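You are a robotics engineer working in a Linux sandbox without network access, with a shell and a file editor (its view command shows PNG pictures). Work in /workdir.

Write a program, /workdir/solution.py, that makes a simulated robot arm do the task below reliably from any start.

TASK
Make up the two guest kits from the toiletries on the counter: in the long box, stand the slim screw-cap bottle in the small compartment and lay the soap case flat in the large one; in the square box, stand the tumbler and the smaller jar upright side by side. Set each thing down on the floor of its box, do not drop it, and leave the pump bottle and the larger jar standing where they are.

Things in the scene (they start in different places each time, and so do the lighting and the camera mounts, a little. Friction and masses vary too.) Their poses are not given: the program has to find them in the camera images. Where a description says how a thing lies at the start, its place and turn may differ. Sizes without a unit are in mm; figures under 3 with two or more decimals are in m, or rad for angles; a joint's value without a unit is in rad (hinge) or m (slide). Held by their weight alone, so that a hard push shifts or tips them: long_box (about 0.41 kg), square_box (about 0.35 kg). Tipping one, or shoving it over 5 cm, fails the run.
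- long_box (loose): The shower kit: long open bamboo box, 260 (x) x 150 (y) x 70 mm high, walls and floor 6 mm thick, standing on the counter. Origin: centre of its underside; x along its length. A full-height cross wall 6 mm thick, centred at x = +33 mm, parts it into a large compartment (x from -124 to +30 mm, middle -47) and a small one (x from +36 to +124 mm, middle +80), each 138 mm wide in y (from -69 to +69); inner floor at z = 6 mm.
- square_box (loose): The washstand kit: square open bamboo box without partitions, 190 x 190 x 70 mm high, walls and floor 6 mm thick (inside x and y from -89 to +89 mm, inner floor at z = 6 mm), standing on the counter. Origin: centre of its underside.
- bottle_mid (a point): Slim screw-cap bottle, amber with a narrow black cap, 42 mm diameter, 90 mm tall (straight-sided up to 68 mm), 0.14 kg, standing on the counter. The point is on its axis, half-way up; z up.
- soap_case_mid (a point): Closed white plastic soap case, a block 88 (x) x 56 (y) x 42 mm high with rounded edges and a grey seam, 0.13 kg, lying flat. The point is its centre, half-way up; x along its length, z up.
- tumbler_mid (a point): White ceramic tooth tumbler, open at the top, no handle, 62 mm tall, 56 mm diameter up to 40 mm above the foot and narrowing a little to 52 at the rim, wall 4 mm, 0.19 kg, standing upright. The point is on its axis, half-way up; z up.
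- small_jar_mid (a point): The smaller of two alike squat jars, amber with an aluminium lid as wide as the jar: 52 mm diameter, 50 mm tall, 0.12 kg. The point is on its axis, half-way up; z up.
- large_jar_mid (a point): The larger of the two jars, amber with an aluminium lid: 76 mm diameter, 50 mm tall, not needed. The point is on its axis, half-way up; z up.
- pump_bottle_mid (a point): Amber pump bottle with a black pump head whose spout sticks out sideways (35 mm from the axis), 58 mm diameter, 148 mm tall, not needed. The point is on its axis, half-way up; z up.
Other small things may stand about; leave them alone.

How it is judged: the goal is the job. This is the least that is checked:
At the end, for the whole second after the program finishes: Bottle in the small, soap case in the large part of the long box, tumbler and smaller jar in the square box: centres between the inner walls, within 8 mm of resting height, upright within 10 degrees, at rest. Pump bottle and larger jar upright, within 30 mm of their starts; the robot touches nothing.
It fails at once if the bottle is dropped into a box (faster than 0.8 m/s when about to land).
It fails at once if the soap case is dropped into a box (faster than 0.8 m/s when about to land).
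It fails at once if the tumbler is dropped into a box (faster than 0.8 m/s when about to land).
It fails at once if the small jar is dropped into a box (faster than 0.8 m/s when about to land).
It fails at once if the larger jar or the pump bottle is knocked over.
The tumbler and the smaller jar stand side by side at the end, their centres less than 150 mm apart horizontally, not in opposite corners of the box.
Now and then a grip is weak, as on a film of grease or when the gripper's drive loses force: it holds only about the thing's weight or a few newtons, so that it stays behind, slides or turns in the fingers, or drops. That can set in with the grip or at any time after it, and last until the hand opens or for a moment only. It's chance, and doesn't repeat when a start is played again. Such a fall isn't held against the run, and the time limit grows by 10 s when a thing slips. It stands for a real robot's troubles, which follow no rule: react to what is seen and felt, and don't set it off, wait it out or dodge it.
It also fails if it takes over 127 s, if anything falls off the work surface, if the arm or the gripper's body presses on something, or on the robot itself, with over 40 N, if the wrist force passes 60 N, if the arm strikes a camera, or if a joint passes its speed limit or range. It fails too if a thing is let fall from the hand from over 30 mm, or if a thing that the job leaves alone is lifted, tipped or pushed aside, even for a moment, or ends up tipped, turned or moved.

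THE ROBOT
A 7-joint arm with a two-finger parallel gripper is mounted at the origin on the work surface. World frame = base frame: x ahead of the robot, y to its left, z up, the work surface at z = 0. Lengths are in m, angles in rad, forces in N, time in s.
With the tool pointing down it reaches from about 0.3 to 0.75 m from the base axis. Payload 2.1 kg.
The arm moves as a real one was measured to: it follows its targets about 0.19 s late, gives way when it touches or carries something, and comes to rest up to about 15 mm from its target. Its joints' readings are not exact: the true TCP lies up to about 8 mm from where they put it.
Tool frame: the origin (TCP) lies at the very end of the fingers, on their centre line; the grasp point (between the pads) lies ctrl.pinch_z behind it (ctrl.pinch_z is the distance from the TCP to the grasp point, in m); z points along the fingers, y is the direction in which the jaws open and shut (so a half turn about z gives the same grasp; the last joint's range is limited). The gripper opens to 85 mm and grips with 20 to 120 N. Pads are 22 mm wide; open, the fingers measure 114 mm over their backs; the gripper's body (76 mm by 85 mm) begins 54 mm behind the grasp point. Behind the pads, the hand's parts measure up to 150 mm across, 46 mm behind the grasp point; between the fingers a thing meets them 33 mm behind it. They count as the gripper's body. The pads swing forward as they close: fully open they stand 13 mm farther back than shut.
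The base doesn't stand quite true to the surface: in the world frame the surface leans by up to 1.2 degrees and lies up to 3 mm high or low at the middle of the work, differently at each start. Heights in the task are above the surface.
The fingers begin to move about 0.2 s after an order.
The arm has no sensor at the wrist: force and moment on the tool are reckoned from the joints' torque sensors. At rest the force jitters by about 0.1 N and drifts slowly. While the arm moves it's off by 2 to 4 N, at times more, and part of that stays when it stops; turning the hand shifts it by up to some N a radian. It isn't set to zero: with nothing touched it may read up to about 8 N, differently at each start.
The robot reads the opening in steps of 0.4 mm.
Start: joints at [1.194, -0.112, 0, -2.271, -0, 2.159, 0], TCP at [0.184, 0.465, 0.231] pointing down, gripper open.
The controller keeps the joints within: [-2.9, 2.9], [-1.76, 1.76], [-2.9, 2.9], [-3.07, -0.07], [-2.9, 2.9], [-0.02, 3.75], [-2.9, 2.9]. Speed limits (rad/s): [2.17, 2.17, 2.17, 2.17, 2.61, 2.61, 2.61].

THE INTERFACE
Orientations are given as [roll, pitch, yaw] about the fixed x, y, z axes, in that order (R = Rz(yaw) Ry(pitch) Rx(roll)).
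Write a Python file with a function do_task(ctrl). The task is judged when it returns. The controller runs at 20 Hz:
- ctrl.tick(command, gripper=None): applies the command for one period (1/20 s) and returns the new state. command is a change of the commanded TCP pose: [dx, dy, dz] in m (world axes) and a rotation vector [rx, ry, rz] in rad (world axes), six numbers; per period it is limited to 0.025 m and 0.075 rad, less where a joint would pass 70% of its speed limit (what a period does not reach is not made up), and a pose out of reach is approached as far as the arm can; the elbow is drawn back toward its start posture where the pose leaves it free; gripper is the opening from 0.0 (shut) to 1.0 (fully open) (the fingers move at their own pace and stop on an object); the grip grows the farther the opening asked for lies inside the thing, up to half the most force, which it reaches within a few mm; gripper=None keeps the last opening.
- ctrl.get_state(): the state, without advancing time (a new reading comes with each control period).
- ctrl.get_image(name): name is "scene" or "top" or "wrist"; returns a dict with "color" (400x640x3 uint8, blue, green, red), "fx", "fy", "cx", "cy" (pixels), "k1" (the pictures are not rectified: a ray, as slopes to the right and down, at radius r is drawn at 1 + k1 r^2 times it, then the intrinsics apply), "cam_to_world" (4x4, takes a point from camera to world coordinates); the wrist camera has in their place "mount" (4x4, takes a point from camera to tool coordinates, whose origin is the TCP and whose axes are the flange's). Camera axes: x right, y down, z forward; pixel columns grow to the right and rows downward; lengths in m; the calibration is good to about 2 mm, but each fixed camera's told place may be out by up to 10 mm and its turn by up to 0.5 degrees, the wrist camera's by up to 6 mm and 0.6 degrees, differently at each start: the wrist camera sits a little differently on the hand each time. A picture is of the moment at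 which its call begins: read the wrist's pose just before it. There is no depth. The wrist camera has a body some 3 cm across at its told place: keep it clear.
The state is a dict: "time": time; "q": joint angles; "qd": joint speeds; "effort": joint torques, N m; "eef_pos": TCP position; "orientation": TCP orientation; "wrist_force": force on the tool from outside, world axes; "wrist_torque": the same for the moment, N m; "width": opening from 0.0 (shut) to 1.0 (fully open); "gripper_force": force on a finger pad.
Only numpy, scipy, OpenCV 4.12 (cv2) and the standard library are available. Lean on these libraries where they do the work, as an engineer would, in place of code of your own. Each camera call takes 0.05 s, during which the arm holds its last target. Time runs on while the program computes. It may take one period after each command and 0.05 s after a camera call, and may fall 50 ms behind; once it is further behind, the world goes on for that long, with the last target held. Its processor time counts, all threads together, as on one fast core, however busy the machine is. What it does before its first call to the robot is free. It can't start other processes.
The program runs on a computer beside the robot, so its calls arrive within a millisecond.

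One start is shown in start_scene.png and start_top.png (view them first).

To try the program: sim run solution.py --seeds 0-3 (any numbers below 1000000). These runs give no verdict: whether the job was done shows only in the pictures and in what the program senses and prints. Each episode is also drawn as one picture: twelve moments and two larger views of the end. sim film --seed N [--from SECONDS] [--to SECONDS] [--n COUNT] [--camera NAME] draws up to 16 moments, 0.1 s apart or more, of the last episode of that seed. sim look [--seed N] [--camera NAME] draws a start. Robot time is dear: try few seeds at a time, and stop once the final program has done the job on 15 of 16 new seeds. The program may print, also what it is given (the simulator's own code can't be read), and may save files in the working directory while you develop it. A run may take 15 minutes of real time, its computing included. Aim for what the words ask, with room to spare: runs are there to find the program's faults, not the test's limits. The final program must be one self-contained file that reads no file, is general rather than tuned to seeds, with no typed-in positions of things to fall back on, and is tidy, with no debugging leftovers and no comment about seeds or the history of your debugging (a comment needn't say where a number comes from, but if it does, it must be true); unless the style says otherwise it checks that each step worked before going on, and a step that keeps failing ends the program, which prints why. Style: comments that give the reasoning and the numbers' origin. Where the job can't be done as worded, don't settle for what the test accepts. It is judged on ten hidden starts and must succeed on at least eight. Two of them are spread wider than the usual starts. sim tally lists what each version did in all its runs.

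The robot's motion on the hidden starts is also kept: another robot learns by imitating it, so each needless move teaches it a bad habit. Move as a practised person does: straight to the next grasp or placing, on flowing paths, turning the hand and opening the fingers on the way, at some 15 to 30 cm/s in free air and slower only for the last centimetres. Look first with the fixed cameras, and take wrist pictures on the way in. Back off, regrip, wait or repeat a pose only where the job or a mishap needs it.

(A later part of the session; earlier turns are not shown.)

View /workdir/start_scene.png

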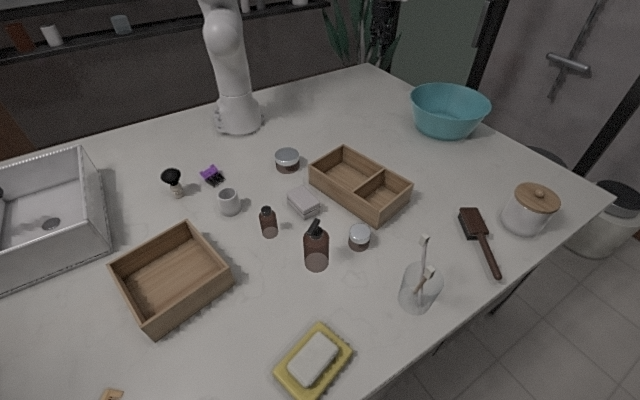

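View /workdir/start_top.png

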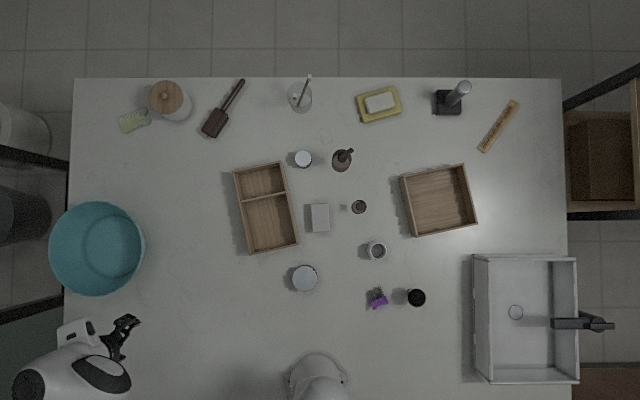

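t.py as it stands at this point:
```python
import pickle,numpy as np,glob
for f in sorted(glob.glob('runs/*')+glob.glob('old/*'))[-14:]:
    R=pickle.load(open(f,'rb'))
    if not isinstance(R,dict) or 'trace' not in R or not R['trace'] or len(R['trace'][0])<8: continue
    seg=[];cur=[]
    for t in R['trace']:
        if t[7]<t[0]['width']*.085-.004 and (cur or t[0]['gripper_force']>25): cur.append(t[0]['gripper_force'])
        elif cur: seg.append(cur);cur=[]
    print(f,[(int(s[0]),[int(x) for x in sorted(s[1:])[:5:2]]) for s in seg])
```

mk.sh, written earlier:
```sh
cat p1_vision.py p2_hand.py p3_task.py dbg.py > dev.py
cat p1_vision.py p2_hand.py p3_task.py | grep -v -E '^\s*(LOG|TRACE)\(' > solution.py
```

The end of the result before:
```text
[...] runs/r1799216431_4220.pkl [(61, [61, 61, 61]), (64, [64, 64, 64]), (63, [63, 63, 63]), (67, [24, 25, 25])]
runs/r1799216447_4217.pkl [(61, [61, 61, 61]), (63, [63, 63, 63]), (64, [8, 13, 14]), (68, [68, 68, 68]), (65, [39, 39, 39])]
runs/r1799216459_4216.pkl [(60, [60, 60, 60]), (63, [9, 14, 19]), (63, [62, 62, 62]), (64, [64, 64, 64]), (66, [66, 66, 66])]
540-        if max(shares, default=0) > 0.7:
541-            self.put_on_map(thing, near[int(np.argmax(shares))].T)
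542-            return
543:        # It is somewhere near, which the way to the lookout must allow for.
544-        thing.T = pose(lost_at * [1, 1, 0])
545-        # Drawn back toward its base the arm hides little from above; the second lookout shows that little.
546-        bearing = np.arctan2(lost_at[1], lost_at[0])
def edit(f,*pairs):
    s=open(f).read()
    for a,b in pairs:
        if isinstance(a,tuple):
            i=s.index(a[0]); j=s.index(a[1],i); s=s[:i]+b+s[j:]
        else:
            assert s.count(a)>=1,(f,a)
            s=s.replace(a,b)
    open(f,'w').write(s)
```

```bash
cd /workdir; cat > t.py <<'E'
import pickle,numpy as np,glob
for f in ['runs/r1799216431_4220.pkl','runs/r1799216447_4217.pkl','old/r1799215586_4253.pkl','old/r1799215542_28805.pkl']:
    R=pickle.load(open(f,'rb'))
    seg=[];cur=[]
    for t in R['trace']:
        if t[7]<t[0]['width']*.085-.004 and (cur or t[0]['gripper_force']>25): cur.append((t[0]['gripper_force'],t[0]['width']*85,t[0]['time']))
        elif cur: seg.append(np.array(cur));cur=[]
    for s in seg:
        if s[1:,0].min()<50: print(f,s[0,2],' '.join('%d'%x for x in s[:,0]),'\n',s[[0,-1],1])
    print([l for l in R['log'] if l.startswith(('still','inhand'))][-8:])
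E
python3 t.py
```

```text
runs/r1799216431_4220.pkl 27.5167 67 67 67 66 34 27 25 25 25 25 25 25 25 25 25 25 25 25 25 25 25 25 25 25 25 25 25 25 25 25 25 25 25 25 25 25 25 25 25 25 25 25 25 25 25 25 25 25 25 25 25 25 25 25 25 25 25 25 24 
 [54.49953162 55.19824356]
['still small jar 1.00', 'still small jar 0.93', 'still small jar 0.97', 'still soap case 0.62', 'still soap case 0.71', 'still soap case 0.71', 'still soap case 0.71', 'still soap case 0.71']
runs/r1799216447_4217.pkl 20.075 64 64 64 64 24 16 13 14 8 10 14 15 15 15 17 21 26 
 [54.84888759 51.70468384]
runs/r1799216447_4217.pkl 30.275 65 65 66 66 65 46 40 39 39 39 39 39 39 39 39 39 39 39 39 39 39 39 39 39 39 39 39 39 39 39 39 39 39 39 39 39 39 39 39 39 39 39 39 39 39 39 39 39 39 39 39 39 39 39 39 39 39 39 39 
 [54.84888759 55.19824356]
['still tumbler 0.83', 'still tumbler 0.87', 'still tumbler 0.65', 'still tumbler 0.74', 'still soap case 0.79', 'still soap case 0.86', 'still soap case 0.64', 'still soap case 0.86']
old/r1799215586_4253.pkl 20.5083 60 60 60 60 56 35 33 33 33 33 33 33 33 33 33 33 33 33 33 33 33 33 33 33 33 33 33 33 33 33 33 33 33 33 33 33 33 33 33 33 33 33 33 33 33 33 33 33 33 33 26 26 26 26 29 
 [40.17593677 40.87464871]
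old/r1799215586_4253.pkl 27.3083 66 66 66 66 66 36 32 32 32 32 32 32 32 32 32 32 32 32 32 32 32 32 32 32 32 32 32 32 32 32 32 32 32 32 32 32 32 32 32 32 32 32 32 32 32 32 32 32 32 32 32 32 32 32 32 32 32 32 32 31 
 [54.84888759 55.19824356]
['still bottle 1.00', 'still bottle 0.94', 'still bottle 0.89', 'still soap case 0.95', 'still soap case 0.86', 'still soap case 0.95', 'still soap case 0.91', 'still soap case 0.95']
old/r1799215542_28805.pkl 5.9917 64 64 64 64 52 33 31 30 30 30 30 30 30 30 30 30 30 30 30 30 30 30 30 30 30 30 30 30 30 30 30 30 30 30 30 30 30 30 30 30 30 30 30 30 30 30 30 30 30 30 30 
 [54.84888759 55.19824356]
old/r1799215542_28805.pkl 24.4 62 62 62 62 61 48 11 51 65 65 65 65 65 65 65 65 65 65 65 65 65 65 65 65 65 65 65 65 65 65 65 65 65 65 65 65 65 65 65 65 65 65 
 [40.17593677 39.8265808 ]
['inhand bottle 3.00 -0.00 0.64 0.60', 'still bottle 0.53', 'inhand bottle 3.00 -0.00 0.64 0.61', 'still bottle 1.00', 'still bottle 1.00', 'still bottle 1.00', 'still bottle 0.94', 'still bottle 0.81']
```

```bash
cd /workdir; sh mk.sh; mv runs/* old/; (cat dev.py; echo "DROPS={'bottle':0.01,'tumbler':0.5,'soap case':0.45,'small jar':0.02}"; cat inj.py) > t1.py; sim run t1.py --seeds 15-16 > a.txt 2>&1; cut -c1-200 a.txt; sim tally | tail -2
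```

```text
seed 15: stopped at 127.01 s: out of time (127.01 s, 16.47 s of it while the program computed)
  peaks (forces smoothed over 0.04 s; joint_speed as a share of its limit): {'wrist_N': 23.61, 'joint_speed': 0.66}
  printed:
    next bottle 2.08 [0.53 0.01 0.04 0.7  0.  ] 0.06 [34.2]
    grip bottle 5.93 40.18 61.58 [-1.94 -0.79 41.43] [1.99 0.42 0.26]
    inhand bottle 27.00 -0.00 -0.06 -0.16
    bottle: slipped from the fingers
    next soap case 11.72 [ 0.5   0.15  0.01 -0.2   0.  ] 0.08 [20.6]
    grip soap case 14.28 55.90 61.71 [-1.11  0.67 17.21] [1.14 0.48 4.5 ]
    soap case: slipped from the fingers
    next tumbler 17.60 [ 0.56 -0.15  0.02  1.22  0.  ] 0.08 [25.03]
    grip tumbler 21.20 54.50 64.32 [-0.73 -1.8  19.37] [ 1.87 -0.02  2.66]
    tumbler: slipped from the fingers
    next small jar 24.48 [ 0.66 -0.19  0.01  1.05  0.  ] 0.07 [58.99]
    grip small jar 26.73 50.66 63.34 [ 0.91 -2.05 15.71] [ 1.29 -1.78  2.2 ]
    small jar: slipped from the fingers
    next bottle 33.83 [ 0.53 -0.07  0.01 -0.32 -0.78] 0.06 [81.42]
    grip bottle 37.28 40.18 62.44 [-26.8   -0.47  16.22] [-0.23 -0.45  2.37]
    down bottle 40.58 1.97 [ 7.06  1.76 16.16] [1.4 0.5 0.  5.  4.9 4.7 3.3 4.1] [38.5 32.4 25.9 20.5 18.4 18.4 18.4 18.5]
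    next bottle 40.88 [ 0.53 -0.07  0.04 -0.32  0.  ] 0.06 [211.41]
    placed bottle 1.00 [ 151.7  -368.24   -0.  ]
    grip bottle 44.43 40.18 61.72 [ 1.58 -0.38 42.89] [ 4.2  -0.1   1.55]
    down bottle 47.88 3.42 [-2.63 -1.24  9.7 ] [-0.5 -0.2  0.3 -0.  -0.   0.1 -0.   8.2] [23.4 22.1 21.1 20.2 19.3 18.3 17.1 15.7]
    next small jar 48.18 [ 0.69 -0.28  0.01 -0.36  0.  ] 0.07 [12.75]
    placed bottle 0.95 [74.89 -3.02  6.  ]
    grip small jar 52.68 50.31 62.33 [-27.62   0.62 -10.87] [ 1.11 -0.26  3.09]
    down small jar 55.18 27.41 [-0.8  -2.02 12.68] [0.4 0.3 0.6 0.3 1.2 3.9 3.3 5.7] [26.2 24.2 22.2 20.3 18.4 16.5 16.1 16.3]
    next small jar 55.67 [ 0.61 -0.16  0.01 -0.36  0.  ] 0.07 [56.13]
    placed small jar 0.64 [228.42 -25.28  31.89]
    grip small jar 57.77 50.31 62.87 [-29.77   0.05 -14.49] [ 2.6  -1.78  2.39]
    down small jar 58.08 31.35 [ 1.22 -0.75  8.68] [1.3 3.5 3.9 4.3 5.1] [20.3 20.1 19.9 19.9 19.9]
    next small jar 58.55 [ 0.61 -0.16  0.01 -0.38  0.  ] 0.07 [138.44]
    grip small jar 59.05 50.31 63.05 [-28.04   0.21 -15.57] [ 0.85 -1.02  1.44]
    down small jar 59.35 30.47 [-2.18  0.27  7.  ] [0.6 0.3 1.  2.8 4.6] [20.2 20.  19.4 19.2 19.1]
    next small jar 59.83 [ 0.61 -0.16  0.01 -0.38  0.  ] 0.07 [142.21]
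    grip small jar 60.38 50.31 62.76 [-28.08   0.67 -17.55] [ 0.72 -0.62 -0.58]
    down small jar 60.73 31.28 [-1.12  0.56  7.55] [ 0.4  0.5 -0.   1.5  3.3  4.6] [20.5 21.  20.6 20.2 20.  20. ]
    next small jar 61.23 [ 0.61 -0.16  0.01 -0.38  0.  ] 0.07 [142.21]
    grip small jar 61.77 50.31 62.73 [-28.3    0.95 -17.42] [ 1.11 -0.34 -0.46]
    down small jar 62.08 31.16 [-0.04  0.3   5.88] [-0.7 -0.5 -0.3 -0.  17. ] [20.5 21.1 21.1 21.  20.6]
    next small jar 62.52 [ 0.61 -0.16  0.01 -0.39  0.  ] 0.07 [142.21]
    grip small jar 63.07 50.31 62.73 [-28.08   0.79 -17.49] [ 0.85 -0.43 -0.47]
    down small jar 63.37 31.27 [-0.57  0.3   5.88] [0.1 0.2 0.2 0.6 5.6] [20.6 21.3 21.1 20.9 20.5]
    next small jar 63.83 [ 0.61 -0.16  0.01 -0.39  0.  ] 0.07 [142.21]
    grip small jar 64.38 50.31 62.76 [-27.91   0.81 -17.52] [ 0.72 -0.33 -0.45]
    down small jar 64.68 31.22 [-0.71  0.36  5.87] [ 0.1 -0.1  0.2  0.9  7.5] [20.6 21.3 21.1 20.9 20.5]
    next small jar 65.17 [ 0.61 -0.16  0.01 -0.39  0.  ] 0.07 [142.21]
    grip small jar 65.72 50.31 62.72 [-27.63   0.76 -17.58] [ 0.44 -0.28 -0.44]
    down small jar 66.02 31.32 [-0.81  0.4   5.86] [ 0.6  0.8  0.8  1.2 16.5] [20.7 21.4 21.3 21.2 20.8]
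    next small jar 66.45 [ 0.61 -0.15  0.01 -0.4   0.  ] 0.07 [142.21]
    grip small jar 67.00 50.31 62.80 [-27.56   0.76 -17.58] [ 0.39 -0.25 -0.41]
    down small jar 67.30 31.36 [-0.69  0.32  5.91] [ 0.2  0.4  0.8  1.1 17.7] [20.7 21.5 21.4 21.3 20.9]
    next small jar 67.75 [ 0.61 -0.15  0.01 -0.4   0.  ] 0.07 [140.89]
    grip small jar 68.30 50.31 62.87 [-28.47   0.83 -16.61] [ 1.43 -0.56  0.53]
    down small jar 68.60 31.42 [0.27 0.11 6.83] [-0.2  0.5  0.7  0.9  3.7] [20.6 21.2 21.1 21.  20.4]
    next small jar 69.08 [ 0.61 -0.15  0.01 -0.4   0.  ] 0.07 [140.89]
    grip small jar 69.58 50.31 62.83 [-28.16   0.65 -16.57] [ 1.08 -0.62  0.65]
    down small jar 69.88 31.20 [-0.24  0.03  6.56] [0.3 0.5 0.8 1.  5.6] [20.8 20.9 20.8 20.7 20.2]
    next small jar 70.36 [ 0.61 -0.15  0.01 -0.4   0.  ] 0.07 [140.89]
    grip small jar 70.91 50.31 62.87 [-27.31   0.78 -17.76] [ 0.17 -0.17 -0.43]
    down small jar 71.21 31.54 [-0.51  0.14  5.8 ] [-0.5  0.4  0.2  0.4  6.4] [20.9 21.6 21.5 21.4 20.9]
    next small jar 71.66 [ 0.61 -0.15  0.01 -0.41  0.  ] 0.07 [140.89]
    grip small jar 72.21 50.31 62.92 [-28.01   0.55 -17.03] [ 0.86 -0.67  0.32]
    down small jar 72.51 31.69 [-0.17 -0.07  6.42] [-0.3  0.1  0.4  0.5  3.6] [20.9 21.5 21.5 21.3 20.7]
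    next small jar 72.96 [ 0.61 -0.15  0.01 -0.41  0.  ] 0.07 [143.73]
    grip small jar 73.51 50.31 62.86 [-27.89   0.99 -17.38] [ 0.87 -0.24  0.  ]
    down small jar 73.81 31.69 [-0.45  0.35  6.04] [0.1 0.6 0.7 1.  3.9] [20.7 21.2 21.2 21.1 20.6]
    next small jar 74.28 [ 0.61 -0.15  0.01 -0.41  0.  ] 0.07 [143.73]
    grip small jar 74.83 50.31 62.88 [-28.68   0.3  -17.6 ] [ 1.29 -1.19 -0.26]
    down small jar 75.12 31.96 [-1.08 -0.01  5.82] [-0.1 -0.3 -0.2  1.7  3.9] [20.8 21.2 20.9 20.5 20.2]
    next small jar 75.62 [ 0.61 -0.15  0.01 -0.41  0.  ] 0.07 [143.73]
    grip small jar 76.17 50.31 62.74 [-28.08   1.04 -18.65] [ 0.84 -0.28 -1.28]
    down small jar 76.47 31.99 [-1.22  0.46  4.74] [-0.4 -0.3 -0.2 -0.   4.8] [21.  21.9 21.7 21.5 21. ]
    next small jar 76.94 [ 0.61 -0.15  0.01 -0.42  0.  ] 0.07 [143.73]
    grip small jar 77.49 50.31 62.89 [-28.59   0.26 -17.91] [ 1.14 -1.21 -0.48]
    down small jar 77.84 32.00 [-0.39  0.33  7.11] [-0.4  0.3  0.2  0.3  0.4  8. ] [21.  21.9 21.8 21.8 21.3 20.4]
    next small jar 78.34 [ 0.61 -0.14  0.01 -0.42  0.  ] 0.07 [143.73]
    grip small jar 78.89 50.31 62.94 [-29.09   0.55 -17.32] [ 1.83 -1.2   0.1 ]
    down small jar 79.19 32.09 [-0.48 -0.25  5.93] [-0.4  0.1  0.2  0.4 10.4] [20.9 21.6 21.6 21.5 21. ]
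    next small jar 79.74 [ 0.61 -0.14  0.01 -0.42  0.  ] 0.07 [143.73]
    grip small jar 80.29 50.31 62.69 [-27.68   1.01 -18.32] [ 0.56 -0.19 -0.77]
    down small jar 80.59 32.12 [-1.52  0.48  5.15] [ 0.1  0.4  0.4  0.5 13.5] [21.  21.9 21.8 21.7 21.2]
    next small jar 81.09 [ 0.61 -0.14  0.01 -0.43  0.  ] 0.07 [145.67]
    grip small jar 81.64 50.31 62.99 [-29.17   0.54 -16.77] [ 1.98 -1.26  0.74]
    down small jar 81.94 32.16 [-0.42 -0.27  6.43] [-0.4  0.3  0.3  0.6  3.6] [20.8 21.4 21.4 21.2 20.6]
    next small jar 82.42 [ 0.61 -0.14  0.01 -0.43  0.  ] 0.07 [145.67]
    grip small jar 82.97 50.31 62.72 [-27.79   0.8  -18.53] [ 0.53 -0.47 -0.91]
    down small jar 83.28 32.22 [-1.56  0.22  4.9 ] [-0.4 -0.1  0.2  0.5 12.3] [21.1 21.9 21.8 21.6 21.1]
    next small jar 83.78 [ 0.61 -0.14  0.01 -0.43  0.  ] 0.07 [145.67]
    grip small jar 84.33 50.31 62.88 [-29.18   1.04 -17.17] [ 2.14 -0.83  0.37]
    down small jar 84.68 32.15 [-0.43  0.33  7.52] [-0.6 -0.1  0.2  0.4  2.9  6.5] [20.7 21.3 21.3 21.1 20.6 20. ]
    next small jar 85.18 [ 0.61 -0.14  0.01 -0.43  0.  ] 0.07 [145.67]
    grip small jar 85.78 50.31 62.60 [-28.25   0.23 -18.61] [ 0.72 -1.21 -0.96]
    down small jar 86.13 32.20 [-1.88 -0.18  6.35] [-0.7 -0.3 -0.4 -0.3  0.7  5.9] [20.9 21.8 21.7 21.6 21.2 20.4]
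    next small jar 86.64 [ 0.61 -0.13  0.01 -0.44  0.  ] 0.07 [145.67]
    grip small jar 87.24 50.31 62.65 [-28.53   0.82 -17.95] [ 1.33 -0.81 -0.35]
    down small jar 87.59 31.71 [-1.81  0.29  6.49] [0.5 0.9 0.8 0.8 0.9 5.1] [20.7 21.6 21.6 21.5 21.1 20.2]
    next small jar 88.05 [ 0.61 -0.13  0.01 -0.44  0.  ] 0.07 [148.]
    grip small jar 88.65 50.31 62.62 [-28.93   0.65 -17.92] [ 1.61 -1.14 -0.37]
    down small jar 88.95 32.14 [-1.61 -0.11  5.27] [-0.2 -0.2  0.2  0.6  4.4] [20.7 21.6 21.4 21.1 20.6]
    next small jar 89.39 [ 0.61 -0.13  0.01 -0.45  0.  ] 0.07 [155.2]
    grip small jar 89.99 50.31 62.55 [-29.26   1.07 -17.7 ] [ 2.11 -0.92 -0.18]
    down small jar 90.29 32.34 [-0.79  0.02  5.51] [-0.2  0.  -0.3  4.7  4.5] [20.9 21.7 21.4 20.8 20.2]
    next small jar 90.81 [ 0.61 -0.13  0.01 -0.45  0.  ] 0.07 [155.2]
    grip small jar 91.36 50.31 62.34 [-28.5    0.82 -17.38] [ 1.36 -0.84  0.27]
    down small jar 91.66 32.36 [-1.08 -0.03  6.  ] [-0.6 -0.7 -0.5  5.7  3.9] [21.  21.7 21.5 21.  20.4]
    next small jar 92.16 [ 0.61 -0.13  0.01 -0.45  0.  ] 0.07 [155.2]
    grip small jar 92.71 50.31 62.29 [-28.43   0.95 -17.45] [ 1.36 -0.72  0.24]
    down small jar 93.01 32.24 [-0.86  0.03  5.81] [-0.3  0.2  0.3  0.8  7.8] [21.1 21.9 21.8 21.7 21.1]
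    next small jar 93.50 [ 0.61 -0.13  0.01 -0.46  0.  ] 0.07 [155.2]
    grip small jar 94.05 49.96 62.26 [-28.38   1.08 -17.17] [ 1.44 -0.6   0.57]
    down small jar 94.35 32.37 [-0.56  0.06  6.19] [-0.4  0.1  0.5  1.1  5.4] [21.  21.6 21.5 21.4 20.8]
    next small jar 94.92 [ 0.61 -0.13  0.01 -0.46  0.  ] 0.07 [155.2]
    grip small jar 95.47 49.96 62.25 [-28.12   1.22 -17.09] [ 1.27 -0.37  0.69]
    down small jar 95.77 32.55 [0.24 0.02 6.36] [0.4 0.7 1.8 6.3 6.9] [21.1 21.4 21.2 20.8 20.6]
    next small jar 96.26 [ 0.61 -0.13  0.01 -0.47  0.  ] 0.07 [155.2]
    grip small jar 96.81 49.96 62.24 [-28.04   1.01 -17.1 ] [ 1.1  -0.52  0.71]
    down small jar 97.11 32.59 [ 0.57 -0.14  6.45] [0.3 2.6 3.2 3.8 7.1] [21.1 21.  20.8 20.8 20.8]
    next small jar 97.60 [ 0.61 -0.12  0.01 -0.47  0.  ] 0.07 [156.4]
    grip small jar 98.15 49.96 62.24 [-28.07   0.86 -16.94] [ 1.07 -0.68  0.88]
    down small jar 98.45 32.66 [ 0.57 -0.31  6.6 ] [0.8 2.5 2.8 3.5 6.9] [21.2 21.  20.9 20.9 20.9]
    next small jar 98.92 [ 0.61 -0.12  0.01 -0.48  0.  ] 0.07 [156.4]
    grip small jar 99.47 49.96 62.23 [-27.89   1.29 -16.97] [ 1.11 -0.21  0.84]
    down small jar 99.78 32.60 [0.63 0.17 6.58] [1.3 2.9 3.3 3.7 7. ] [21.1 20.9 20.9 20.9 20.8]
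    next small jar 100.37 [ 0.61 -0.12  0.01 -0.48  0.  ] 0.07 [156.4]
    grip small jar 100.92 49.96 62.23 [-28.12   0.54 -16.98] [ 0.96 -1.    0.85]
    down small jar 101.22 32.59 [ 0.31 -0.59  6.56] [2.6 3.9 4.2 4.9 8. ] [21.1 20.8 20.8 20.8 20.7]
    next small jar 101.69 [ 0.61 -0.12  0.01 -0.48  0.  ] 0.07 [150.71]
    grip small jar 102.24 49.96 62.21 [-27.94   1.35 -17.22] [ 1.14 -0.21  0.59]
    down small jar 102.54 32.57 [0.45 0.18 6.33] [1.4 3.2 3.5 4.  7.1] [21.  20.9 20.8 20.7 20.7]
    next small jar 103.03 [ 0.61 -0.12  0.01 -0.49  0.  ] 0.07 [150.71]
    grip small jar 103.58 49.96 62.22 [-28.18   0.52 -17.34] [ 0.96 -1.04  0.47]
    down small jar 103.88 32.69 [ 0.13 -0.29  6.22] [0.9 2.7 3.1 3.4 6.7] [21.  21.  20.8 20.8 20.7]
    next small jar 104.33 [ 0.61 -0.12  0.01 -0.49  0.  ] 0.07 [150.71]
    grip small jar 104.88 49.61 62.21 [-28.32   0.99 -17.84] [ 1.23 -0.72 -0.05]
    down small jar 105.18 32.55 [-0.14  0.15  5.65] [0.2 0.2 0.5 1.7 6.3] [20.9 21.4 21.4 21.2 20.6]
    next small jar 105.68 [ 0.61 -0.12  0.01 -0.5   0.  ] 0.07 [157.79]
    grip small jar 106.23 49.61 62.21 [-28.62   1.   -18.01] [ 1.5  -0.84 -0.23]
    down small jar 106.53 32.52 [-0.74  0.19  5.33] [0.1 0.4 0.6 1.1 6.7] [20.9 21.6 21.6 21.5 21. ]
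    next small jar 106.98 [ 0.61 -0.12  0.01 -0.5   0.  ] 0.07 [157.79]
    grip small jar 107.53 49.61 62.20 [-28.67   1.03 -18.09] [ 1.55 -0.85 -0.28]
    down small jar 107.83 32.61 [-0.94  0.38  5.46] [0.2 0.7 0.8 1.1 7.8] [20.9 21.7 21.6 21.5 21. ]
    next small jar 108.29 [ 0.61 -0.12  0.01 -0.51  0.  ] 0.07 [158.58]
    grip small jar 108.89 49.61 62.19 [-28.8    0.94 -18.32] [ 1.6  -1.   -0.51]
    down small jar 109.19 32.55 [-1.06  0.59  5.26] [-0.   0.2  0.4  0.6  9.2] [20.9 21.7 21.7 21.6 21.1]
    next small jar 109.66 [ 0.61 -0.11  0.01 -0.51  0.  ] 0.07 [160.34]
    grip small jar 110.26 49.26 62.16 [-28.84   0.92 -18.16] [ 1.65 -1.04 -0.33]
    down small jar 111.36 31.85 [-2.89  3.15  8.36] [0.8 0.6 0.5 0.9 0.5 0.6 0.1 5.1] [36.7 35.4 33.6 31.5 29.  26.5 24.  21.5]
    next small jar 111.88 [ 0.61 -0.11  0.01 -0.51  0.  ] 0.07 [160.34]
    placed small jar 0.30 [281.84 -16.29  31.9 ]
    small jar: not standing where it was set down
    next small jar 117.22 [ 0.62 -0.13  0.01 -0.57 -0.6 ] 0.07 [23.71]
    grip small jar 121.22 50.31 62.07 [-5.9  -3.09 -4.85] [-10.85   2.62   5.97]
    down small jar 124.52 4.47 [-19.78   9.38  19.09] [ 1.6  2.   2.2  1.7  2.3  2.6  2.7 22.4] [39.7 37.6 35.4 33.1 30.9 28.8 26.4 23.6]
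    next small jar 124.82 [ 0.6  -0.12  0.01 -0.54  0.  ] 0.07 [164.95]
    placed small jar 0.85 [260.38 -31.2   -0.  ]
seed 16: ran (56.82 s, 12.07 s of it while the program computed)
  peaks (forces smoothed over 0.04 s; joint_speed as a share of its limit): {'wrist_N': 9.58, 'joint_speed': 0.46}
  printed:
    next tumbler 3.73 [ 0.48 -0.02  0.02  1.22  0.  ] 0.08 [37.36]
    grip tumbler 7.53 54.15 64.49 [-0.15 -1.49 17.08] [ 1.45 -0.4   0.36]
    inhand tumbler 30.00 -0.08 0.19 -0.26
    tumbler: slipped from the fingers
    next small jar 15.28 [ 0.51 -0.11  0.01  0.7   0.  ] 0.07 [21.59]
    grip small jar 18.32 50.66 63.38 [-0.51 -1.11 16.1 ] [ 1.08 -0.52  2.58]
    small jar: slipped from the fingers
    next bottle 23.69 [ 0.59 -0.11  0.04  0.35  0.  ] 0.06 [35.38]
    grip bottle 26.54 40.18 62.10 [ 0.09 -0.56 43.82] [ 0.07 -0.53  2.65]
    inhand bottle 33.00 0.45 -0.15 -0.42
    bottle: slipped from the fingers
    next bottle 30.48 [ 0.57 -0.19  0.04  0.35  0.  ] 0.06 [18.11]
    grip bottle 33.28 40.18 60.61 [ 0.1   0.21 44.2 ] [-0.23  0.11  3.02]
    down bottle 35.93 3.54 [ 1.29 -0.12 10.11] [1.5 1.3 1.4 1.4 1.8 1.7 1.5 7.5] [22.5 21.6 21.  20.5 19.9 19.  18.  16.6]
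    next soap case 36.23 [0.68 0.14 0.01 0.02 0.  ] 0.08 [71.44]
    placed bottle 1.00 [81.8  -2.81  6.  ]
    grip soap case 40.28 54.85 67.12 [-1.93 -0.76 15.54] [ 1.87 -0.59  2.84]
    inhand soap case 12.00 -0.00 0.13 -0.06
    soap case: slipped from the fingers
    next soap case 48.69 [ 0.58 -0.16  0.01 -0.02  0.  ] 0.08 [31.99]
    grip soap case 51.69 54.85 67.37 [-0.93  0.61 16.32] [0.9  0.49 3.61]
    down soap case 55.14 4.51 [ 0.61 -1.25  9.42] [ 1.2  1.3  1.6  1.5  1.6  2.   1.9 17.6] [23.3 21.4 20.3 19.7 19.4 19.  18.4 17.5]
    Stopped: no room to take the tumbler or the small jar
    end 55.4417
seed 15 drawn, picture: /workdir/pics/film_87_15.png
seed 16 drawn, picture: /workdir/pics/film_87_16.png
2 run
version 10, t1.py: 2 runs, on seeds 15-16; peak wrist force 24 N, highest fall 138 mm, largest shift of a thing to be left alone 3 mm
The program as it stands hasn't run.
```

View /workdir/pics/film_87_16.png

```bash
cd /workdir; cat > t.py <<'E'
import pickle,glob
for f in glob.glob('runs/*'):
  R=pickle.load(open(f,'rb')); print(f)
  print('\n'.join(l for l in R['log'] if l.startswith(('cand','mishap','next')) )[:5000])
E
python3 t.py
```

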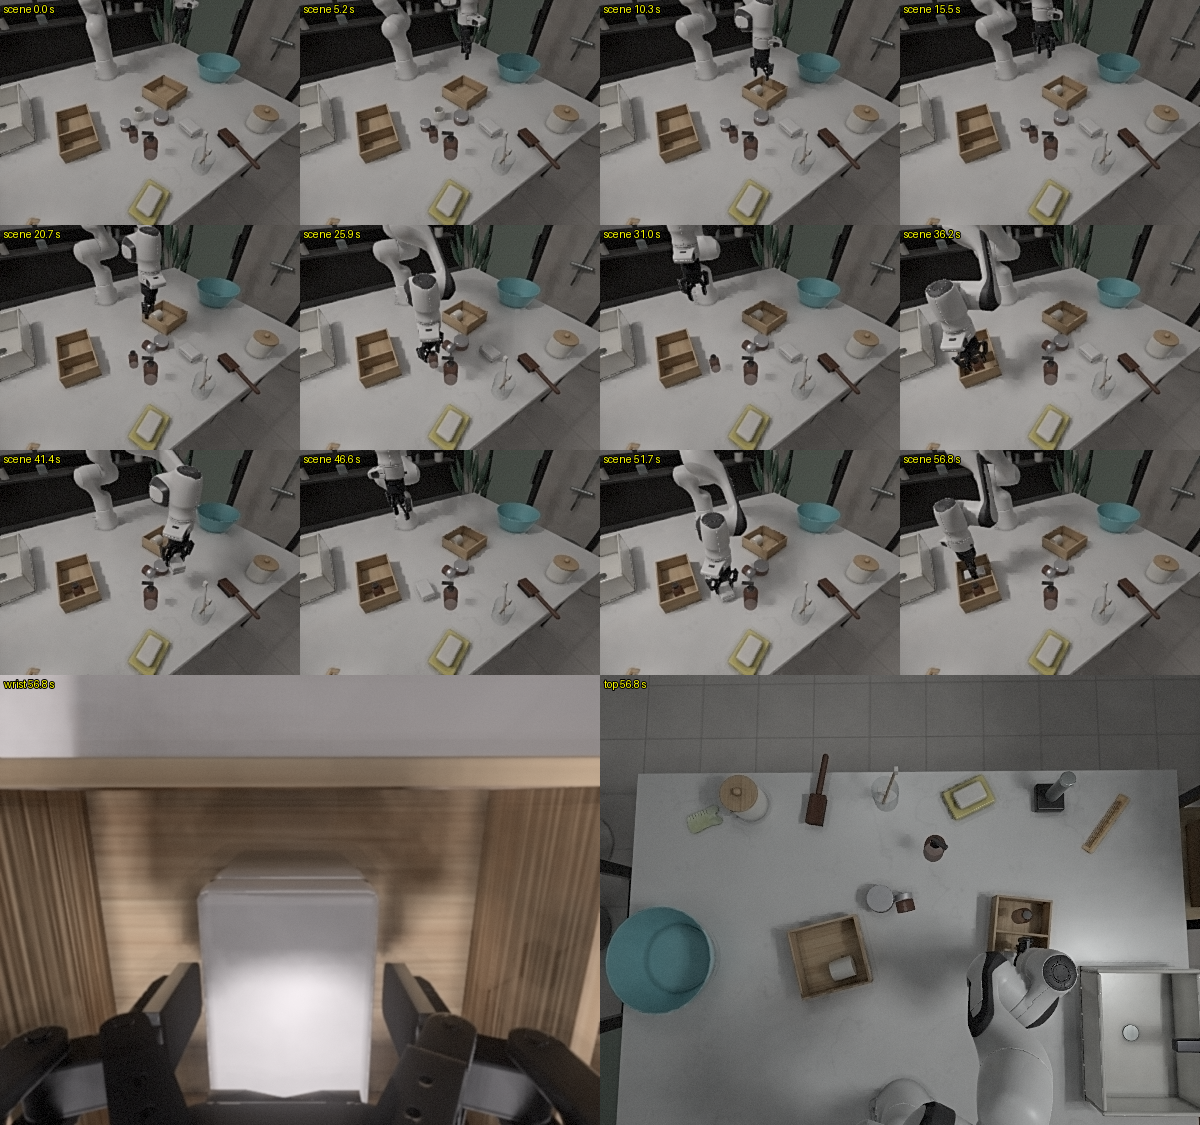

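```text
runs/r1799216662_15039.pkl
next tumbler 3.73 [ 0.48 -0.02  0.02  1.22  0.  ] 0.08 [37.36]
mishap tumbler: slipped from the fingers 9.22
cand [0.52 0.29 0.  ] [0. 0. 1.] 0.12
cand [0.24 0.14 0.  ] [0. 0. 1.] 0.09
cand [0.26 0.15 0.  ] [0. 0. 1.] 0.10
cand [0.32 0.05 0.  ] [0. 0. 1.] 0.07
cand [0.51 0.31 0.  ] [0. 0. 1.] 0.08
cand [0.37 0.13 0.03] [-0.31  0.95  0.  ] 0.39
cand [0.24 0.25 0.03] [0.81 0.59 0.  ] 0.20
cand [0.46 0.06 0.03] [1.   0.02 0.  ] 0.17
cand [0.56 0.13 0.03] [-0.34  0.94  0.  ] 0.16
cand [0.26 0.27 0.03] [0.96 0.29 0.  ] -0.11
cand [0.37 0.16 0.07] [ 0.  0. -1.] 0.18
cand [0.24 0.14 0.06] [ 0.  0. -1.] 0.15
cand [0.51 0.3  0.06] [ 0.  0. -1.] 0.15
cand [0.51 0.29 0.06] [ 0.  0. -1.] 0.13
cand [0.27 0.15 0.06] [ 0.  0. -1.] 0.14
next small jar 15.28 [ 0.51 -0.11  0.01  0.7   0.  ] 0.07 [21.59]
mishap small jar: slipped from the fingers 19.52
cand [ 0.6  -0.07  0.  ] [0. 0. 1.] 0.26
cand [ 0.63 -0.08  0.  ] [0. 0. 1.] 0.14
cand [ 0.59 -0.06  0.  ] [0. 0. 1.] 0.12
cand [ 0.65 -0.05  0.  ] [0. 0. 1.] 0.08
cand [ 0.58 -0.01  0.  ] [0. 0. 1.] 0.02
cand [ 0.52 -0.01  0.03] [0.97 0.23 0.  ] 0.52
cand [0.43 0.19 0.03] [-0.95 -0.3   0.  ] 0.14
cand [ 0.54 -0.    0.03] [-0.8 -0.6  0. ] 0.16
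cand [0.47 0.17 0.03] [ 0.33 -0.94  0.  ] 0.10
cand [0.43 0.19 0.03] [0.97 0.26 0.  ] 0.14
next bottle 23.69 [ 0.59 -0.11  0.04  0.35  0.  ] 0.06 [35.38]
mishap bottle: slipped from the fingers 27.74
cand [ 0.57 -0.19  0.  ] [0. 0. 1.] 0.59
cand [ 0.43 -0.37  0.01] [0. 0. 1.] 0.03
cand [ 0.52 -0.38  0.01] [0. 0. 1.] 0.04
cand [ 0.48 -0.37  0.01] [0. 0. 1.] -0.08
cand [ 0.43 -0.35  0.01] [0. 0. 1.] -0.02
next bottle 30.48 [ 0.57 -0.19  0.04  0.35  0.  ] 0.06 [18.11]
next soap case 36.23 [0.68 0.14 0.01 0.02 0.  ] 0.08 [71.44]
mishap soap case: slipped from the fingers 42.88
cand [ 0.58 -0.16  0.  ] [0. 0. 1.] 0.45
cand [ 0.56 -0.15  0.  ] [0. 0. 1.] 0.34
cand [ 0.6  -0.16  0.  ] [0. 0. 1.] 0.31
cand [ 0.57 -0.17  0.  ] [0. 0. 1.] 0.26
cand [ 0.46 -0.17  0.  ] [0. 0. 1.] 0.21
cand [ 0.44 -0.2   0.04] [-0.07 -1.    0.  ] 0.19
cand [ 0.54 -0.22  0.04] [ 0.01 -1.    0.  ] 0.29
cand [ 0.41 -0.2   0.04] [ 0. -1.  0.] -0.01
cand [ 0.62 -0.16  0.04] [-1.   -0.01  0.  ] 0.23
cand [ 0.46 -0.2   0.04] [-0.08 -1.    0.  ] 0.16
next soap case 48.69 [ 0.58 -0.16  0.01 -0.02  0.  ] 0.08 [31.99]
```

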